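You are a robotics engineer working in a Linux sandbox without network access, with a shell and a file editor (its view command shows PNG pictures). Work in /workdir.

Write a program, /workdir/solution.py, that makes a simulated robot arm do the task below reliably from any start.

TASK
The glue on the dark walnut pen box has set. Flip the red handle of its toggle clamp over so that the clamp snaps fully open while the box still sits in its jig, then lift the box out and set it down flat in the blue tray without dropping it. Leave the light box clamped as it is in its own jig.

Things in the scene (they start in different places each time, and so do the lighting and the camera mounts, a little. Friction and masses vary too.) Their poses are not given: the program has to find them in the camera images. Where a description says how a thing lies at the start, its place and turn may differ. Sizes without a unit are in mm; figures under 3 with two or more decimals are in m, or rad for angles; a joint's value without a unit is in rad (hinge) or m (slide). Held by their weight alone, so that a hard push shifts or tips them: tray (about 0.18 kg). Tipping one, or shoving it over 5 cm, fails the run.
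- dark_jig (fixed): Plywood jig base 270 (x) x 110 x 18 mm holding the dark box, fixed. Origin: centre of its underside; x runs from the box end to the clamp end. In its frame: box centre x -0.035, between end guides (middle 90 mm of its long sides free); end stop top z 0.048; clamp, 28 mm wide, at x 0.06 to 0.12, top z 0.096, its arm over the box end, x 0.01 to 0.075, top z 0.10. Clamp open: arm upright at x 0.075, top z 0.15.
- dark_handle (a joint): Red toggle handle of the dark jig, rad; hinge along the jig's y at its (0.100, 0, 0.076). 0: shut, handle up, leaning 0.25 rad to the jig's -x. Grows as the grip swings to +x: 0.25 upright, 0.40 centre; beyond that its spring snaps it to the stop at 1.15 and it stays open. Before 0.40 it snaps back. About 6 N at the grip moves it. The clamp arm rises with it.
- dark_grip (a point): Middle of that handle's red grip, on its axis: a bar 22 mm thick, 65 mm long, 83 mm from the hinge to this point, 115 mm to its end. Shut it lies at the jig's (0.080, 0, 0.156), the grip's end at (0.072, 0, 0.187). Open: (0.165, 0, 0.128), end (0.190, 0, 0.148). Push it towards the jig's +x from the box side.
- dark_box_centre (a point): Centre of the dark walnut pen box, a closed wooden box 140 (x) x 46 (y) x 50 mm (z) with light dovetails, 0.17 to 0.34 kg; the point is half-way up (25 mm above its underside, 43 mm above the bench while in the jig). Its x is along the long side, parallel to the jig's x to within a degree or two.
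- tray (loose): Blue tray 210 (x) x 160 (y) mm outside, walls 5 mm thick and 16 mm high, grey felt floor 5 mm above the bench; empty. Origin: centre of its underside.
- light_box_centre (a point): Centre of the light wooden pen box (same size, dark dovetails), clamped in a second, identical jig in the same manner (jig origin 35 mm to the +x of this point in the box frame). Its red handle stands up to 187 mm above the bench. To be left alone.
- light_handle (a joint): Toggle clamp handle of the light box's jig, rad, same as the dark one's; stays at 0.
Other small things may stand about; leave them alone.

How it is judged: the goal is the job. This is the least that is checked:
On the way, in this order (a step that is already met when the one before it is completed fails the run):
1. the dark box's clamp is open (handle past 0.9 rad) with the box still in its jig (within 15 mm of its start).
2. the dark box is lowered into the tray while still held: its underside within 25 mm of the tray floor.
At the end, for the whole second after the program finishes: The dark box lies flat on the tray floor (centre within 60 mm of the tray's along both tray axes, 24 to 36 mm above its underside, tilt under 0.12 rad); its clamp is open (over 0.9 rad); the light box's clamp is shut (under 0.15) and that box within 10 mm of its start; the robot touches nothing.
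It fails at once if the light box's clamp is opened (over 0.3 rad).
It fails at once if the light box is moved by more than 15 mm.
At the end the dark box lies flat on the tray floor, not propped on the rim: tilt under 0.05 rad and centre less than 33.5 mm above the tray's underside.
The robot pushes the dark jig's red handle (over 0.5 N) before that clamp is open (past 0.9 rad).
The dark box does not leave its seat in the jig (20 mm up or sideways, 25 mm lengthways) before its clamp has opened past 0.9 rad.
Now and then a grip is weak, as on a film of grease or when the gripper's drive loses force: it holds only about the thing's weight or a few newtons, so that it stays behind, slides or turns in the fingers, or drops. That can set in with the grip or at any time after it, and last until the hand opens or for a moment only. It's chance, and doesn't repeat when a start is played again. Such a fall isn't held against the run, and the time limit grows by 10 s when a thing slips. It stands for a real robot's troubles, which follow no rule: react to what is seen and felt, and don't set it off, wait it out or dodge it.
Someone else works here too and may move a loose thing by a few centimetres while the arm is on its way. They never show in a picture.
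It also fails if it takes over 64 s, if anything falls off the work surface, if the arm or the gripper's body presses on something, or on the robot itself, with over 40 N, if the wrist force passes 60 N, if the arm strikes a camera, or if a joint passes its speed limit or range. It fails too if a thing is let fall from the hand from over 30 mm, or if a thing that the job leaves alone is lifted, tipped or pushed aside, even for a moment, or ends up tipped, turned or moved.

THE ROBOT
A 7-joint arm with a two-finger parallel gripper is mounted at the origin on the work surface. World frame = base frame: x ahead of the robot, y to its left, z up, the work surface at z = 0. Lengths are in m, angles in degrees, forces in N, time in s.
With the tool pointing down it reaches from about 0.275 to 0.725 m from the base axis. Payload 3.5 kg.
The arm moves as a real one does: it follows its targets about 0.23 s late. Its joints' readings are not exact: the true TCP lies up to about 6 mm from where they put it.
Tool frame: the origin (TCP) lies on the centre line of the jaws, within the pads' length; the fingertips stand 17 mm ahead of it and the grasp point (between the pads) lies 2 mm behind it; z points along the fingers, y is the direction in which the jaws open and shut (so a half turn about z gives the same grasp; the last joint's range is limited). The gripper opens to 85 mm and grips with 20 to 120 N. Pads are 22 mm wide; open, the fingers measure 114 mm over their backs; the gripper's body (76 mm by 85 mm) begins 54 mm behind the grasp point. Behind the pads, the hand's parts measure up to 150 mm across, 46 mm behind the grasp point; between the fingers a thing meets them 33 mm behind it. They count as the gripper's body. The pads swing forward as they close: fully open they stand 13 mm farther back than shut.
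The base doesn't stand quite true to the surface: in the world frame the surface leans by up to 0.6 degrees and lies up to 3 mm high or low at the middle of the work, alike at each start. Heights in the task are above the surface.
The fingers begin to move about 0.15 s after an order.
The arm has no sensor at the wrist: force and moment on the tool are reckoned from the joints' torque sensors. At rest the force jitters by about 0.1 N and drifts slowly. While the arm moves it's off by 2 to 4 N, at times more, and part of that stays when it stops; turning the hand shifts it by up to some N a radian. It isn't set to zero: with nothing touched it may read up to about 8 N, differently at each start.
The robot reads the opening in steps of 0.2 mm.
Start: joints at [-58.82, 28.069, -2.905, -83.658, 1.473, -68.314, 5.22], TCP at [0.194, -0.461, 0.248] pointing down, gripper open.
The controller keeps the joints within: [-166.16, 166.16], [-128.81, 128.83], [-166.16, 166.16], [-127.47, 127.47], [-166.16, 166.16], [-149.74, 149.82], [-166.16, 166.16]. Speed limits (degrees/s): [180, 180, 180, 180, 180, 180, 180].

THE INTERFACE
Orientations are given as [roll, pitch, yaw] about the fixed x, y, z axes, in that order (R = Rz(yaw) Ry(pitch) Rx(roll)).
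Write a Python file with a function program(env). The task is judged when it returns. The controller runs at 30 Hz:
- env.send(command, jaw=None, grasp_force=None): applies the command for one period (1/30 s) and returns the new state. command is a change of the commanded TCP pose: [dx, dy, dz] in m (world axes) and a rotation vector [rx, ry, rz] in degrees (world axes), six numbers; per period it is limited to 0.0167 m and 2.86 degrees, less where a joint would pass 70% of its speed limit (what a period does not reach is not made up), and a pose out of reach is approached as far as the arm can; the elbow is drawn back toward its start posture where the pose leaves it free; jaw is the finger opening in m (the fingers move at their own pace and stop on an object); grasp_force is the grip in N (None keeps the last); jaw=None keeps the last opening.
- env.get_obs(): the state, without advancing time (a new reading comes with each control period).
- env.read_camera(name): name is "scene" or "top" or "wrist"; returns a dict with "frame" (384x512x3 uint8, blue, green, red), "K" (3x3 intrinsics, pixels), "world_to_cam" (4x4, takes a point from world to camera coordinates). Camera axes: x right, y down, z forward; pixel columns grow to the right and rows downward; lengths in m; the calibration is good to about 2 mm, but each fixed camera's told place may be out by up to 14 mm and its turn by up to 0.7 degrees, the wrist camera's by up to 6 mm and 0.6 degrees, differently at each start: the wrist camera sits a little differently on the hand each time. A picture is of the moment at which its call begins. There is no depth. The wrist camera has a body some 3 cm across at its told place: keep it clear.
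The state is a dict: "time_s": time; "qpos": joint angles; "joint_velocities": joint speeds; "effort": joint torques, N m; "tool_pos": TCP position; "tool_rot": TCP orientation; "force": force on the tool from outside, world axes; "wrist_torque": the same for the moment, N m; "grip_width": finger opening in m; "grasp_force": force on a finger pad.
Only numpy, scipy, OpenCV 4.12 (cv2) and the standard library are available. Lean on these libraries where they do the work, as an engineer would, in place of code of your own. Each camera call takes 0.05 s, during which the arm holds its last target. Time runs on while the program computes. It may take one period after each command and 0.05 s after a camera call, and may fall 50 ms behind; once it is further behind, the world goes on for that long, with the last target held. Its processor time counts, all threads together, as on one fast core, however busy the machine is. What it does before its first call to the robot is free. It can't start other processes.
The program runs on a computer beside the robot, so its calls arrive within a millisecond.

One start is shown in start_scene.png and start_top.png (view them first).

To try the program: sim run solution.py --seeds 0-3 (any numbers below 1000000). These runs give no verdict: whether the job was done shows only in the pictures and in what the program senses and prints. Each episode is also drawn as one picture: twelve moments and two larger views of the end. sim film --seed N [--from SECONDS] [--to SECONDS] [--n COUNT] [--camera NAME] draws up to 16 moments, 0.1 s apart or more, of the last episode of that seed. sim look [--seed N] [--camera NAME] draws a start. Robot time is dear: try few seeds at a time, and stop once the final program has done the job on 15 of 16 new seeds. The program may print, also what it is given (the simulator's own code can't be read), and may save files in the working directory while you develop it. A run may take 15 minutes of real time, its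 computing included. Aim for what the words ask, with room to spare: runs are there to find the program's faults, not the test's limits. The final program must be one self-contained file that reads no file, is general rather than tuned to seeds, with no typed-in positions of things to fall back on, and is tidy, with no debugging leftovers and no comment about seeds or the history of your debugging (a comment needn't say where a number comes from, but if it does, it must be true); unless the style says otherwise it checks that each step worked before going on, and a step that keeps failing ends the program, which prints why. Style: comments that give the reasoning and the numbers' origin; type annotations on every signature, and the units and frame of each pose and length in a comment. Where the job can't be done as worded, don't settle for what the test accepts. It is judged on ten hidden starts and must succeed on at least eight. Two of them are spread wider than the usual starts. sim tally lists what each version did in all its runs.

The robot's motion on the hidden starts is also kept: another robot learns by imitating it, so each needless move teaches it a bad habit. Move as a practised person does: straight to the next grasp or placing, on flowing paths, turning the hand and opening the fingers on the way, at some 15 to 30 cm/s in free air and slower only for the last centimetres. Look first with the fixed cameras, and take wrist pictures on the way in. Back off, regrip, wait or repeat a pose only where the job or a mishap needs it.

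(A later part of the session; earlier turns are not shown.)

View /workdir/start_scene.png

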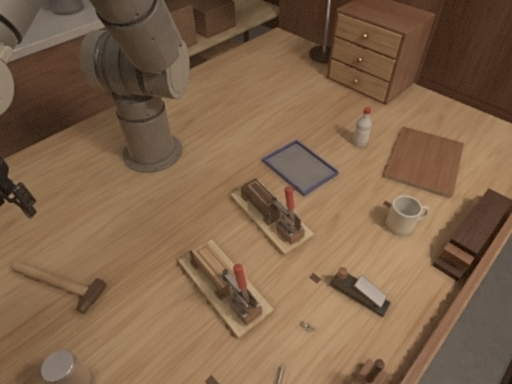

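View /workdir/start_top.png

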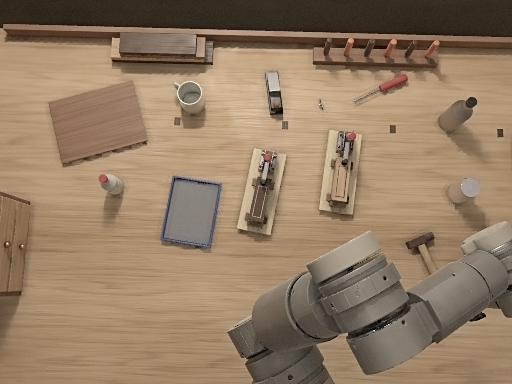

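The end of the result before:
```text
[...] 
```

```bash
cd /workdir && cat solution.py rec.py > dev.py && sim run dev.py --seeds 136,144 2>&1 | tail -60
```

```text
seed 136: ran (11.15 s, 0.05 s of it while the program computed)
  peaks (forces smoothed over 0.04 s; joint_speed as a share of its limit): {'wrist_N': 10.46, 'joint_speed': 0.25}; upsets: ['tray was moved 29 mm at 7.2 s']
  printed:
      jig t=1.37 True [-17.3 -16.7   3.5] -0.6
      jig t=1.72 True [-0.2  0.  -1.4] -0.2
      box t=4.02 True [-1.2 -0.4 -0.5] 0.1
      tray t=4.67 None [15. 19.  0.] 0.0 sc 0.81
      hold t=5.12 moved 0.0 [2.  0.1 3.3] [ 1.2 -0.1  4.9] gf 43
      hold t=5.50 moved 1.5 [1.6 0.1 3.1] [ 1.2 -0.1  4.9] gf 43
      tray t=7.32 None [  6. -29.   0.] 1.4 sc 0.58
      hold t=7.57 moved 1.7 [2.2 0.1 2.9] [ 1.2 -0.1  4.9] gf 43
      tray t=7.57 None [ 1. 16.  0.] -2.8 sc 0.57
      hold t=7.92 moved 1.4 [1.9 0.  2.4] [ 1.2 -0.1  4.9] gf 43
      tray t=7.92 None [-5.  1.  0.] 1.4 sc 0.65
      let go t=8.70 z above expected 2.5
      tray t=9.80 None [2. 3. 0.] -1.6 sc 0.89
    done: the clamp is open and the dark box lies in the tray
    data/r_513_-264.pkl yaw 13 jigz 2.1 tray [0.512 0.289]
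      final [ 1.   1.7 34. ] yaw -178.7 tilt 2.1
seed 144: ran (10.53 s)
  peaks (forces smoothed over 0.04 s; joint_speed as a share of its limit): {'wrist_N': 20.45, 'joint_speed': 0.48}; upsets: ['tray was moved 30 mm at 1.4 s']
  printed:
      jig t=2.08 True [14.  -8.9  3.9] -0.6
      jig t=2.43 True [-0.9  0.7 -0.6] -0.1
      box t=4.83 True [-1.2 -0.2 -1.3] -0.2
      tray t=5.52 None [ 17. -25.   0.] 0.0 sc 0.86
      hold t=5.97 moved 0.0 [18.4  0.4  5. ] [18.4  0.4  5. ] gf 42
      hold t=6.35 moved 1.6 [19.2  0.5  4.6] [18.4  0.4  5. ] gf 42
      tray t=7.10 None [ 0. -0.  0.] 0.0 sc 0.85
      hold t=7.45 moved 3.6 [17.5  0.6  6.1] [18.4  0.4  5. ] gf 42
      tray t=7.45 None [0. 0. 0.] 0.0 sc 0.19
      hold t=7.73 moved 0.3 [17.5  0.7  6.2] [18.4  0.4  5. ] gf 42
      tray t=7.73 None [1. 2. 0.] 0.0 sc 0.48
      let go t=8.08 z above expected 16.2
      tray t=9.18 None [ 0. -3.  0.] 0.0 sc 0.55
    done: the clamp is open and the dark box lies in the tray
    data/r_545_-3.pkl yaw -18 jigz 3.3 tray [ 0.555 -0.274]
      final [-22.1   5.5  29.5] yaw -2.4 tilt 1.5
seed 136 drawn, picture: /workdir/pics/film_59_136.png
seed 144 drawn, picture: /workdir/pics/film_59_144.png
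2 run
```

```bash
cd /workdir && cat rec.py plog.py; OPENBLAS_NUM_THREADS=1 python3 plog.py data/r_545_-3.pkl 3.4 9.5 2
```

View /workdir/pics/film_59_144.png

```text

# ---- development recorder (not part of the solution)
import pickle as _pk, os as _os, time as _t
_prog = program
class _Env:
    def __init__(s, env): s.e=env; s.log=[]; s.shots=[]; s.o=env.get_obs(); s.job=None; s.mem={}
    def get_obs(s): return s.e.get_obs()
    def send(s, c, jaw=None, grasp_force=None):
        if 'FAULT' in globals(): c,jaw,grasp_force=FAULT(s,c,jaw,grasp_force)
        s.o=s.e.send(c,jaw=jaw,grasp_force=grasp_force); s.log.append((s.job.arm.target.copy(),s.o,jaw)); return s.o
    def read_camera(s,n):
        r=s.e.read_camera(n); j=s.job; s.shots.append((n,s.o['time_s'],r,dict(box=j.box,tray=j.tray,jig=j.jig,light=j.light_jig,mount=j.mount_error,in_hand=j.in_hand))); return r
_init=Job.__init__
def _i(self,env): env.job=self; _init(self,env)
Job.__init__=_i
_tt=Job.track_tray
def _track(self,view,least):
    old=self.tray; r=_tt(self,view,least)
    print('  tray t=%.2f'%self.arm.time,r,np.round((self.tray-old)[:3,3]*1e3),'%.1f'%np.degrees(heading(np.linalg.inv(old)@self.tray)),'sc %.2f'%TRAY_RIM.score(view,self.tray)[0]); return r
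Job.track_tray=_track
_fb=Job.fix_box
def _fix(self,*a):
    old=self.box; r=_fb(self,*a); d=np.linalg.inv(old)@self.box
    print('  box t=%.2f'%self.arm.time,r,np.round(d[:3,3]*1e3,1),'%.1f'%np.degrees(heading(d))); return r
Job.fix_box=_fix
_fj=Job.fix_jig
def _fixj(self,*a):
    old=self.box; r=_fj(self,*a); d=np.linalg.inv(old)@self.box
    print('  jig t=%.2f'%self.arm.time,r,np.round(d[:3,3]*1e3,1),'%.1f'%np.degrees(heading(d))); return r
Job.fix_jig=_fixj
_lb=Job.locate_box
def _loc(self,*a):
    r=_lb(self,*a); print('  locate t=%.2f'%self.arm.time,r,self.lid_up,np.round(self.box[:3,3]*1e3,1),np.round(Rotation.from_matrix(self.box[:3,:3]).as_euler('xyz',True),1)); return r
Job.locate_box=_loc
_ch=Job.check_hold
def _chk(self):
    v,c=_ch(self); p=getattr(self,'_c',c); self._c=c
    print('  hold t=%.2f moved %.1f'%(self.arm.time,np.abs(c-p).max()*1e3),np.round(c.mean(0)*1e3,1),np.round(self.in_hand[:3,3]*1e3,1),'gf %.0f'%self.arm.state['grasp_force']); return v,c
Job.check_hold=_chk
_lg=Job.let_go
def _let(self):
    print('  let go t=%.2f z above expected %.1f'%(self.arm.time,((self.arm.tool@self.in_hand)[2,3]-self.tray[2,3]-.03)*1e3)); _lg(self)
Job.let_go=_let
def program(env):
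    e=_Env(env)
    try: _prog(e)
    finally:
        j=e.job; name='data/r_%d_%d.pkl'%(round(j.jig[0,3]*1e3),round(j.jig[1,3]*1e3))
        print(name,'yaw %.0f'%np.degrees(heading(j.jig)),'jigz %.1f'%(j.jig[2,3]*1e3),'tray',np.round(j.tray[:2,3],3))
        it=np.linalg.inv(j.tray)@j.box; print('  final',np.round(it[:3,3]*1e3,1),'yaw %.1f tilt %.1f'%(np.degrees(heading(it)),np.degrees(tilt(j.box))))
        _pk.dump(dict(log=e.log,shots=e.shots),open(name,'wb'))
import pickle,sys,numpy as np,cv2
np.set_printoptions(precision=1,suppress=True,linewidth=170)
d=pickle.load(open(sys.argv[1],'rb')); a,b,k=float(sys.argv[2]),float(sys.argv[3]),int(sys.argv[4])
for T,o,jaw in d['log'][::k]:
    if a<=o['time_s']<=b: print('%.2f'%o['time_s'],o['tool_pos']*1e3,(T[:3,3]-o['tool_pos'])*1e3,o['force'],'w%.1f g%.0f'%(o['grip_width']*1e3,o['grasp_force']),jaw)
im=[cv2.putText(s[2]['frame'].copy(),'%.2f'%s[1],(5,20),0,.7,(0,255,0),2) for s in d['shots'][3:]]
while len(im)%4: im.append(im[0]*0)
cv2.imwrite('z.png',np.vstack([np.hstack(im[i:i+4]) for i in range(0,len(im),4)]))
3.42 [621.5 -29.2 187.6] [22.5 -7.2 -1.2] [-10.9  -0.9   0.2] w8.0 g2 0.008
3.48 [629.3 -31.6 187.3] [18.8 -6.2 -1. ] [-8.8  0.1 -2.7] w8.0 g1 0.008
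3.55 [636.1 -33.3 186.6] [13.  -4.9 -0.3] [-7.7  0.7 -4.8] w8.0 g0 0.008
3.62 [641.1 -34.5 186.1] [ 8.  -3.6  0.2] [-6.9  0.9 -4.6] w8.0 g0 0.008
3.68 [644.  -35.8 185.9] [ 5.2 -2.3  0.4] [-6.1  0.9 -4.3] w8.0 g0 0.008
3.75 [645.7 -36.3 186. ] [ 3.4 -1.8  0.3] [-6.6  0.8 -3.5] w8.0 g0 0.008
3.87 [647.3 -37.7 186.6] [ 0.8 -0.2 -0.4] [-6.7  1.3 -4.5] w8.0 g0 0.085
3.93 [647.3 -39.1 186.7] [-8.3  4.3 -0.9] [-5.8  1.1 -4.7] w8.0 g0 0.085
4.00 [645.7 -38.7 186.4] [-23.3   9.4  -1.2] [-3.5  0.4 -3.7] w13.9 g0 0.085
4.07 [639.2 -36.3 184.8] [-33.3  12.5  -0.2] [-3.  -1.2 -5.1] w23.7 g0 0.085
4.13 [628.3 -32.2 184.1] [-39.4  14.1  -0.2] [-4.8 -1.7 -3.8] w33.7 g0 0.085
4.20 [614.9 -27.4 184. ] [-43.1  15.   -0.7] [-4.1 -0.7 -4.2] w43.7 g0 0.085
4.27 [600.1 -22.2 184.1] [-45.4  15.5  -1.5] [-5.6 -0.3 -3.6] w53.6 g0 0.085
4.33 [584.4 -16.7 184. ] [-46.   15.4  -2.8] [-6.1 -0.5 -4.4] w63.4 g0 0.085
4.40 [568.4 -11.1 183.6] [-43.   14.2  -6.7] [-3.7  0.2 -4.1] w72.7 g0 0.085
4.47 [553.2  -5.8 182.5] [-37.5  12.  -12.6] [-4.7 -0.1 -4.1] w81.5 g0 0.085
4.53 [539.5  -1.  179.8] [-30.1   9.3 -19.3] [-5.4  0.9 -3.2] w85.0 g0 0.085
4.60 [528.2   2.8 174.7] [-21.2   6.3 -25.8] [-6.1 -0.2 -3.5] w85.0 g0 0.085
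4.67 [519.7   5.7 167.3] [-12.    3.3 -31.6] [-6.1  0.5 -4.3] w85.0 g0 0.085
4.73 [514.7   7.4 158.8] [ -5.9   1.2 -36.3] [-6.7 -0.5 -3.2] w85.0 g0 0.085
4.80 [512.5   8.2 148.1] [ -2.6  -0.1 -38.8] [-7.4  0.5 -2.4] w85.0 g0 0.085
4.92 [511.3   8.5 126.3] [ -0.7  -0.5 -27. ] [-6.6  0.2 -3.4] w85.0 g0 0.085
4.98 [510.4   8.3 115.1] [  0.   -0.4 -25.5] [-7.4 -0.2 -4.9] w85.0 g0 0.085
5.05 [510.8   8.2 107.1] [ -0.3  -0.3 -28.7] [-6.8 -0.4 -2.6] w85.0 g0 0.085
5.12 [511.6   8.2  98.7] [ -1.2  -0.4 -29.5] [-5.8  0.3 -2.6] w85.0 g0 0.085
5.18 [511.7   8.2  89.3] [ -1.3  -0.4 -28.1] [-4.8 -0.7 -4.1] w85.0 g0 0.085
5.25 [511.3   8.2  79.9] [ -1.   -0.4 -25.4] [-6.2  1.2 -4.1] w85.0 g0 0.085
5.32 [511.1   8.2  71.2] [ -0.8  -0.4 -21. ] [-5.5  0.4 -4.9] w85.0 g0 0.085
5.38 [510.7   8.2  63.5] [ -0.5  -0.4 -14.5] [-6.  -0.5 -3.1] w85.0 g0 0.085
5.45 [509.9   7.9  57.5] [ 0.4 -0.1 -8.4] [-5.9 -0.3 -4. ] w85.0 g0 0.085
5.52 [509.4   7.7  53.8] [ 0.9  0.1 -4.8] [-5.6 -0.9 -4.4] w85.0 g0 0.0
5.63 [509.2   7.5  51.2] [ 1.1  0.3 -2.2] [-5.6 -0.4 -3.8] w85.0 g0 0.0
5.70 [508.9   7.4  50.6] [ 1.4  0.4 -1.6] [-5.7 -0.5 -3.7] w77.2 g0 0.0
5.77 [508.4   7.3  50. ] [ 1.9  0.5 -1. ] [-5.3 -0.8 -3.5] w68.2 g0 0.0
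5.83 [508.1   7.3  49.6] [ 2.2  0.5 -0.6] [-5.2 -0.5 -3.1] w58.6 g0 0.0
5.90 [508.5   7.3  49.6] [ 1.8  0.5 -0.6] [-5.9  0.1 -0.6] w48.6 g1 0.0
5.97 [509.4   7.5  50. ] [ 0.9  0.3 -1. ] [-6.5 -0.8 -5.2] w45.6 g42 0.0
6.08 [509.5   7.5  49.8] [0.8 0.3 0.3] [-7.4  0.7  3.8] w45.6 g43 0.0
6.15 [509.5   7.5  49.9] [0.4 0.2 9.6] [-5.9 -0.3 -2.3] w45.6 g42 0.0
6.22 [508.1   7.4  50.2] [ 1.4  0.2 21.9] [-6.  -0.8 -8.7] w45.6 g42 0.0
6.28 [506.8   7.1  54.8] [ 2.6  0.4 29.3] [ -3.7   0.2 -10. ] w45.6 g42 0.0
6.35 [506.8   6.8  64.3] [ 2.4 -0.1 31. ] [-5.   1.5 -7. ] w45.6 g42 0.0
6.47 [506.9   6.4  83.6] [ 1.1 -3.6 20. ] [-6.7  0.7 -5. ] w45.6 g42 0.0
6.53 [507.    5.3  91.5] [ -2.  -14.   18.4] [-5.3  0.7 -6.1] w45.6 g42 0.0
6.60 [505.8   3.5  97.8] [ -4.3 -30.2  13.8] [-5.3  3.4 -6.3] w45.6 g42 0.0
6.67 [504.5  -3.6 103.9] [ -4.9 -40.2   6.8] [-6.9  2.9 -5.2] w45.6 g42 0.0
6.73 [504.1 -15.5 107.5] [ -5.  -46.3   1.9] [-4.7  2.1 -5.9] w45.6 g42 0.0
6.80 [503.1 -30.8 108.6] [ -3.5 -49.   -0.4] [-5.3  1.9 -4.8] w45.6 g42 0.0
6.87 [501.8 -47.5 108.5] [ -1.2 -50.2  -1.3] [-5.8  1.8 -5.8] w45.6 g42 0.0
6.93 [501.  -64.8 107.9] [  1.6 -50.7  -1.9] [-6.5  2.5 -6.1] w45.6 g42 0.0
7.00 [501.1 -82.3 107.3] [  4.2 -51.   -2.3] [-6.2  2.2 -6.1] w45.6 g42 0.0
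7.07 [502.2 -99.9 106.6] [  6.2 -51.1  -2.6] [-8.1  1.6 -5. ] w45.6 g42 0.0
7.18 [ 505.8 -130.7  105.2] [  6.  -38.   -2.2] [-8.   1.  -3.5] w45.6 g42 0.0
7.25 [ 507.8 -146.9  104.1] [  8.8 -42.8  -2.2] [-6.9  0.9 -6.6] w45.6 g42 0.0
7.32 [ 510.1 -160.3  103.6] [ 12.4 -53.9  -3.1] [-8.   2.4 -6. ] w45.6 g42 0.0
7.38 [ 514.2 -175.9  103.1] [ 13.4 -57.9  -3.7] [-7.6  1.9 -4.9] w45.6 g42 0.0
7.45 [ 519.2 -195.6  102.1] [ 12.4 -53.3  -3.5] [-8.1  1.5 -4.8] w45.6 g42 0.0
7.57 [ 526.6 -228.1   99.6] [  8.1 -32.8  -3.7] [-7.2 -1.  -3.2] w45.6 g42 0.0
7.63 [ 529.2 -241.    97.9] [  8.2 -29.9 -10.1] [-8.1  0.2 -5. ] w45.6 g42 0.0
7.70 [ 532.2 -251.4   95.9] [  5.9 -22.1 -19.4] [-8.6  1.2 -4.1] w45.6 g42 0.0
7.82 [ 535.5 -265.4   84.6] [  2.5  -7.5 -16.9] [-6.9 -0.2 -3.4] w45.6 g42 0.0
7.88 [ 535.4 -268.4   76.4] [  3.3  -3.3 -18.8] [-6.7 -0.8 -5.1] w45.6 g42 0.0
7.95 [ 535.7 -269.5   70. ] [  3.6  -1.3 -19.7] [-8.2  0.  -4.4] w45.6 g42 0.0
8.02 [ 535.9 -269.9   64. ] [  3.5  -0.7 -15.6] [-9.7  2.1 15.5] w45.6 g44 0.0
8.08 [ 535.5 -271.4   60.2] [ 1.5  1.2 -1.6] [-12.5   1.7  18.9] w45.6 g44 0.0
8.15 [ 534.9 -272.1   56.8] [-0.2  2.4 12.5] [-13.4  -1.7   9.8] w45.6 g44 0.07
8.22 [ 535.5 -271.1   57.7] [-0.8  1.4 11.6] [-7.2 -0.7 -5.9] w45.6 g43 0.07
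8.28 [ 535.4 -269.7   61.2] [-0.8  0.   8.1] [-7.  -1.3 -4.2] w51.5 g0 0.07
8.35 [ 535.3 -270.3   65.3] [-0.7  0.6  4. ] [-7.3 -2.3 -3.6] w61.1 g0 0.07
8.42 [ 534.8 -270.8   67.7] [-0.1  1.1  2.7] [-6.8 -0.8 -3.7] w69.4 g0 0.07
8.48 [ 534.3 -270.6   68.5] [0.4 0.9 7.5] [-6.4 -0.9 -4.2] w70.1 g0 0.07
8.55 [ 533.5 -269.9   69.6] [ 1.2  0.2 16.4] [-6.8 -1.9 -4.6] w70.1 g0 0.07
8.62 [ 532.2 -269.3   73.1] [ 2.5 -0.4 26.2] [-7.3 -0.9 -4.3] w70.1 g0 0.07
8.68 [ 531.4 -269.2   80.4] [ 3.3 -0.5 32.2] [-7.5 -0.9 -5. ] w70.1 g0 0.07
8.75 [ 531.9 -270.4   91.6] [ 2.8  0.7 34.3] [-8.  -0.9 -3.8] w70.1 g0 0.07
8.82 [ 532.7 -271.3  104.5] [ 2.   1.6 34.5] [-7.7 -0.7 -4.1] w70.1 g0 0.07
8.88 [ 533.2 -271.2  117.1] [ 1.5  1.5 32.9] [-6.6 -0.2 -4. ] w70.1 g0 0.07
8.95 [ 533.5 -270.6  129.3] [ 1.2  0.9 29.4] [-7.1 -0.6 -3.9] w70.1 g0 0.07
9.02 [ 533.7 -270.2  140.6] [ 1.   0.5 24.3] [-6.5  0.3 -4.5] w70.1 g0 0.07
9.08 [ 533.8 -270.3  150.5] [ 0.8  0.6 18.2] [-7.1 -0.5 -4.6] w70.1 g0 0.07
9.15 [ 534.  -270.3  158.2] [ 0.6  0.6 11. ] [-8.  -0.2 -3.3] w70.1 g0 0.07
```

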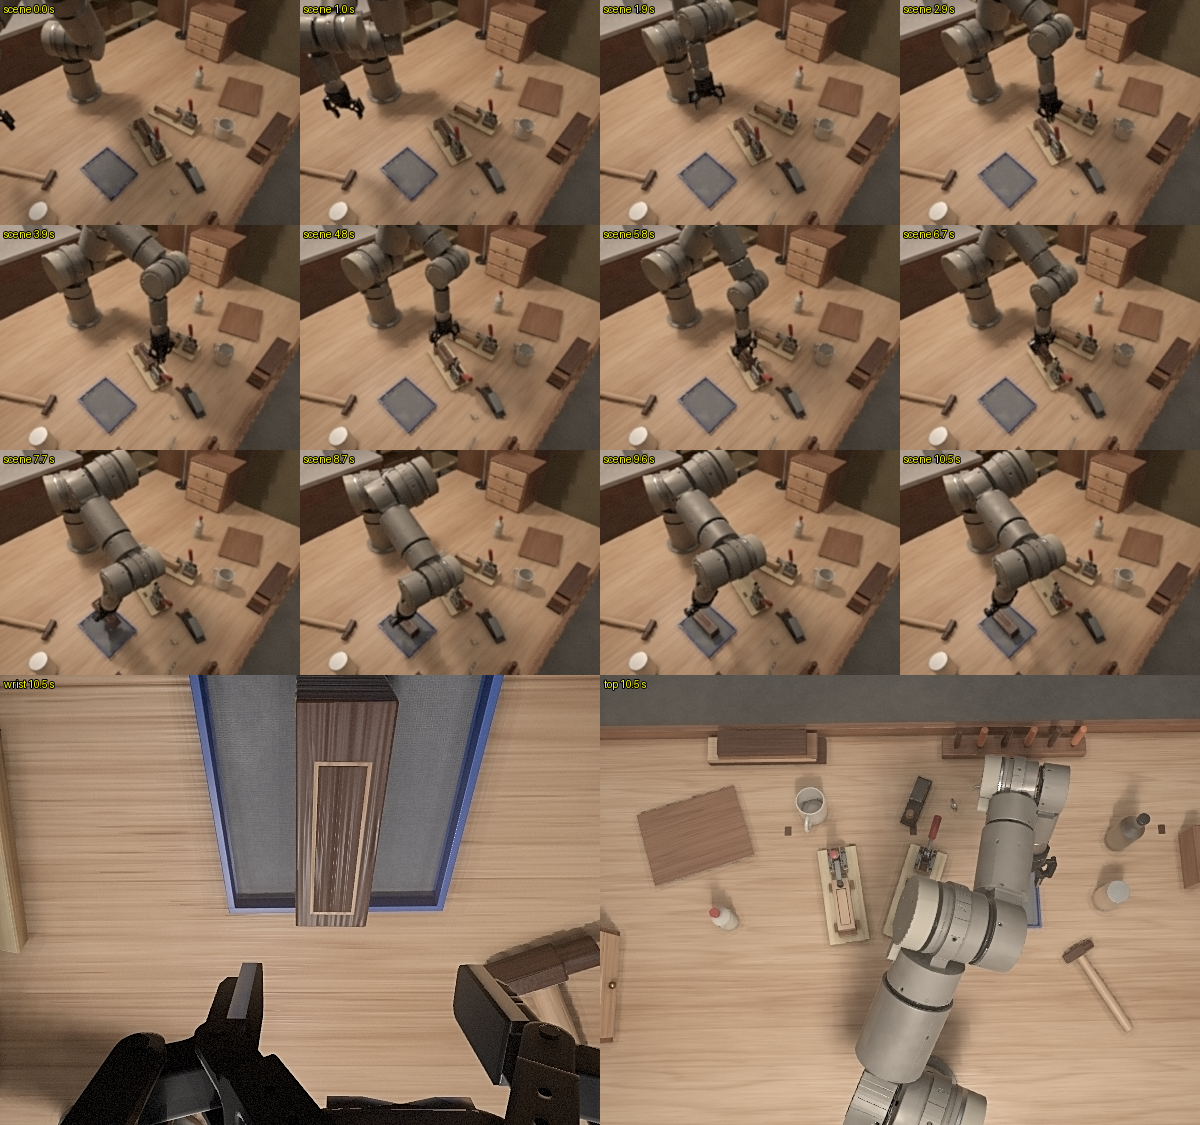

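View /workdir/z.png

```bash
cd /workdir && cat t14.py; ls data/r_*.pkl | wc -l
```

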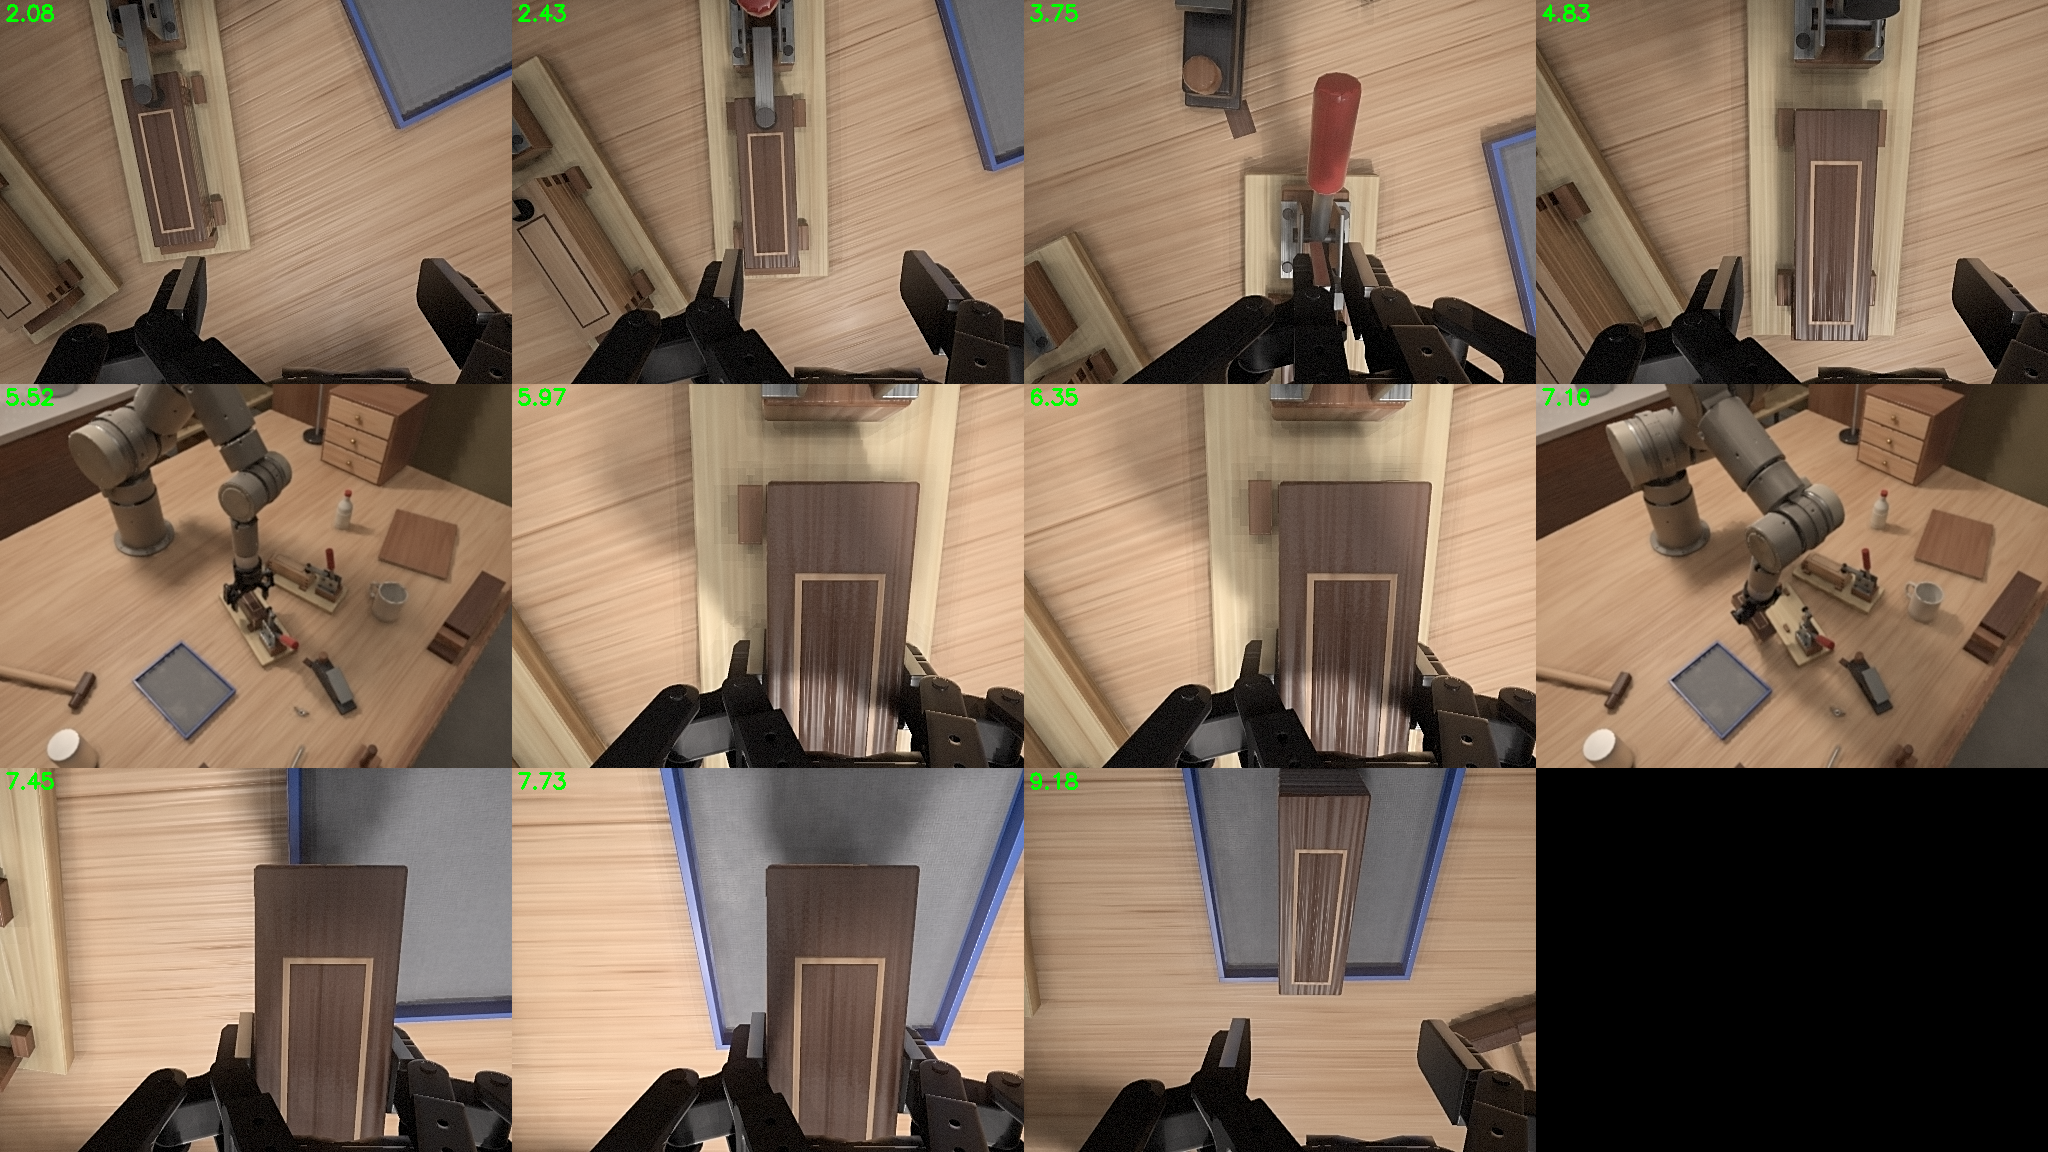

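```text
from t13 import *
def go(f,k):
    t,v,T,st=load(f)[k]; near=pose((*apply(T,(0.04,0,0))[:2],0.003))@LAID_IN_TRAY; t0=time.time()
    r=find_walnut(v,near@ANYWHERE_NEAR); b=None if r is None else find_lid(v,r)
    print(f[7:-4],t,show(r),None if r is None else '%.2f'%ANY_FACE.score(v,r)[0],'LID',show(b),'%.2f'%(time.time()-t0))
for f,ks in(('435_351',[7,8]),('494_309',[5,6,7,8]),('445_250',[5,6,7,8]),('476_193',[5,7,9])):
    for k in ks: go(f'data/r_{f}.pkl',k)
for f in sorted(glob.glob('data/r_*')): go(f,-1)
36
```

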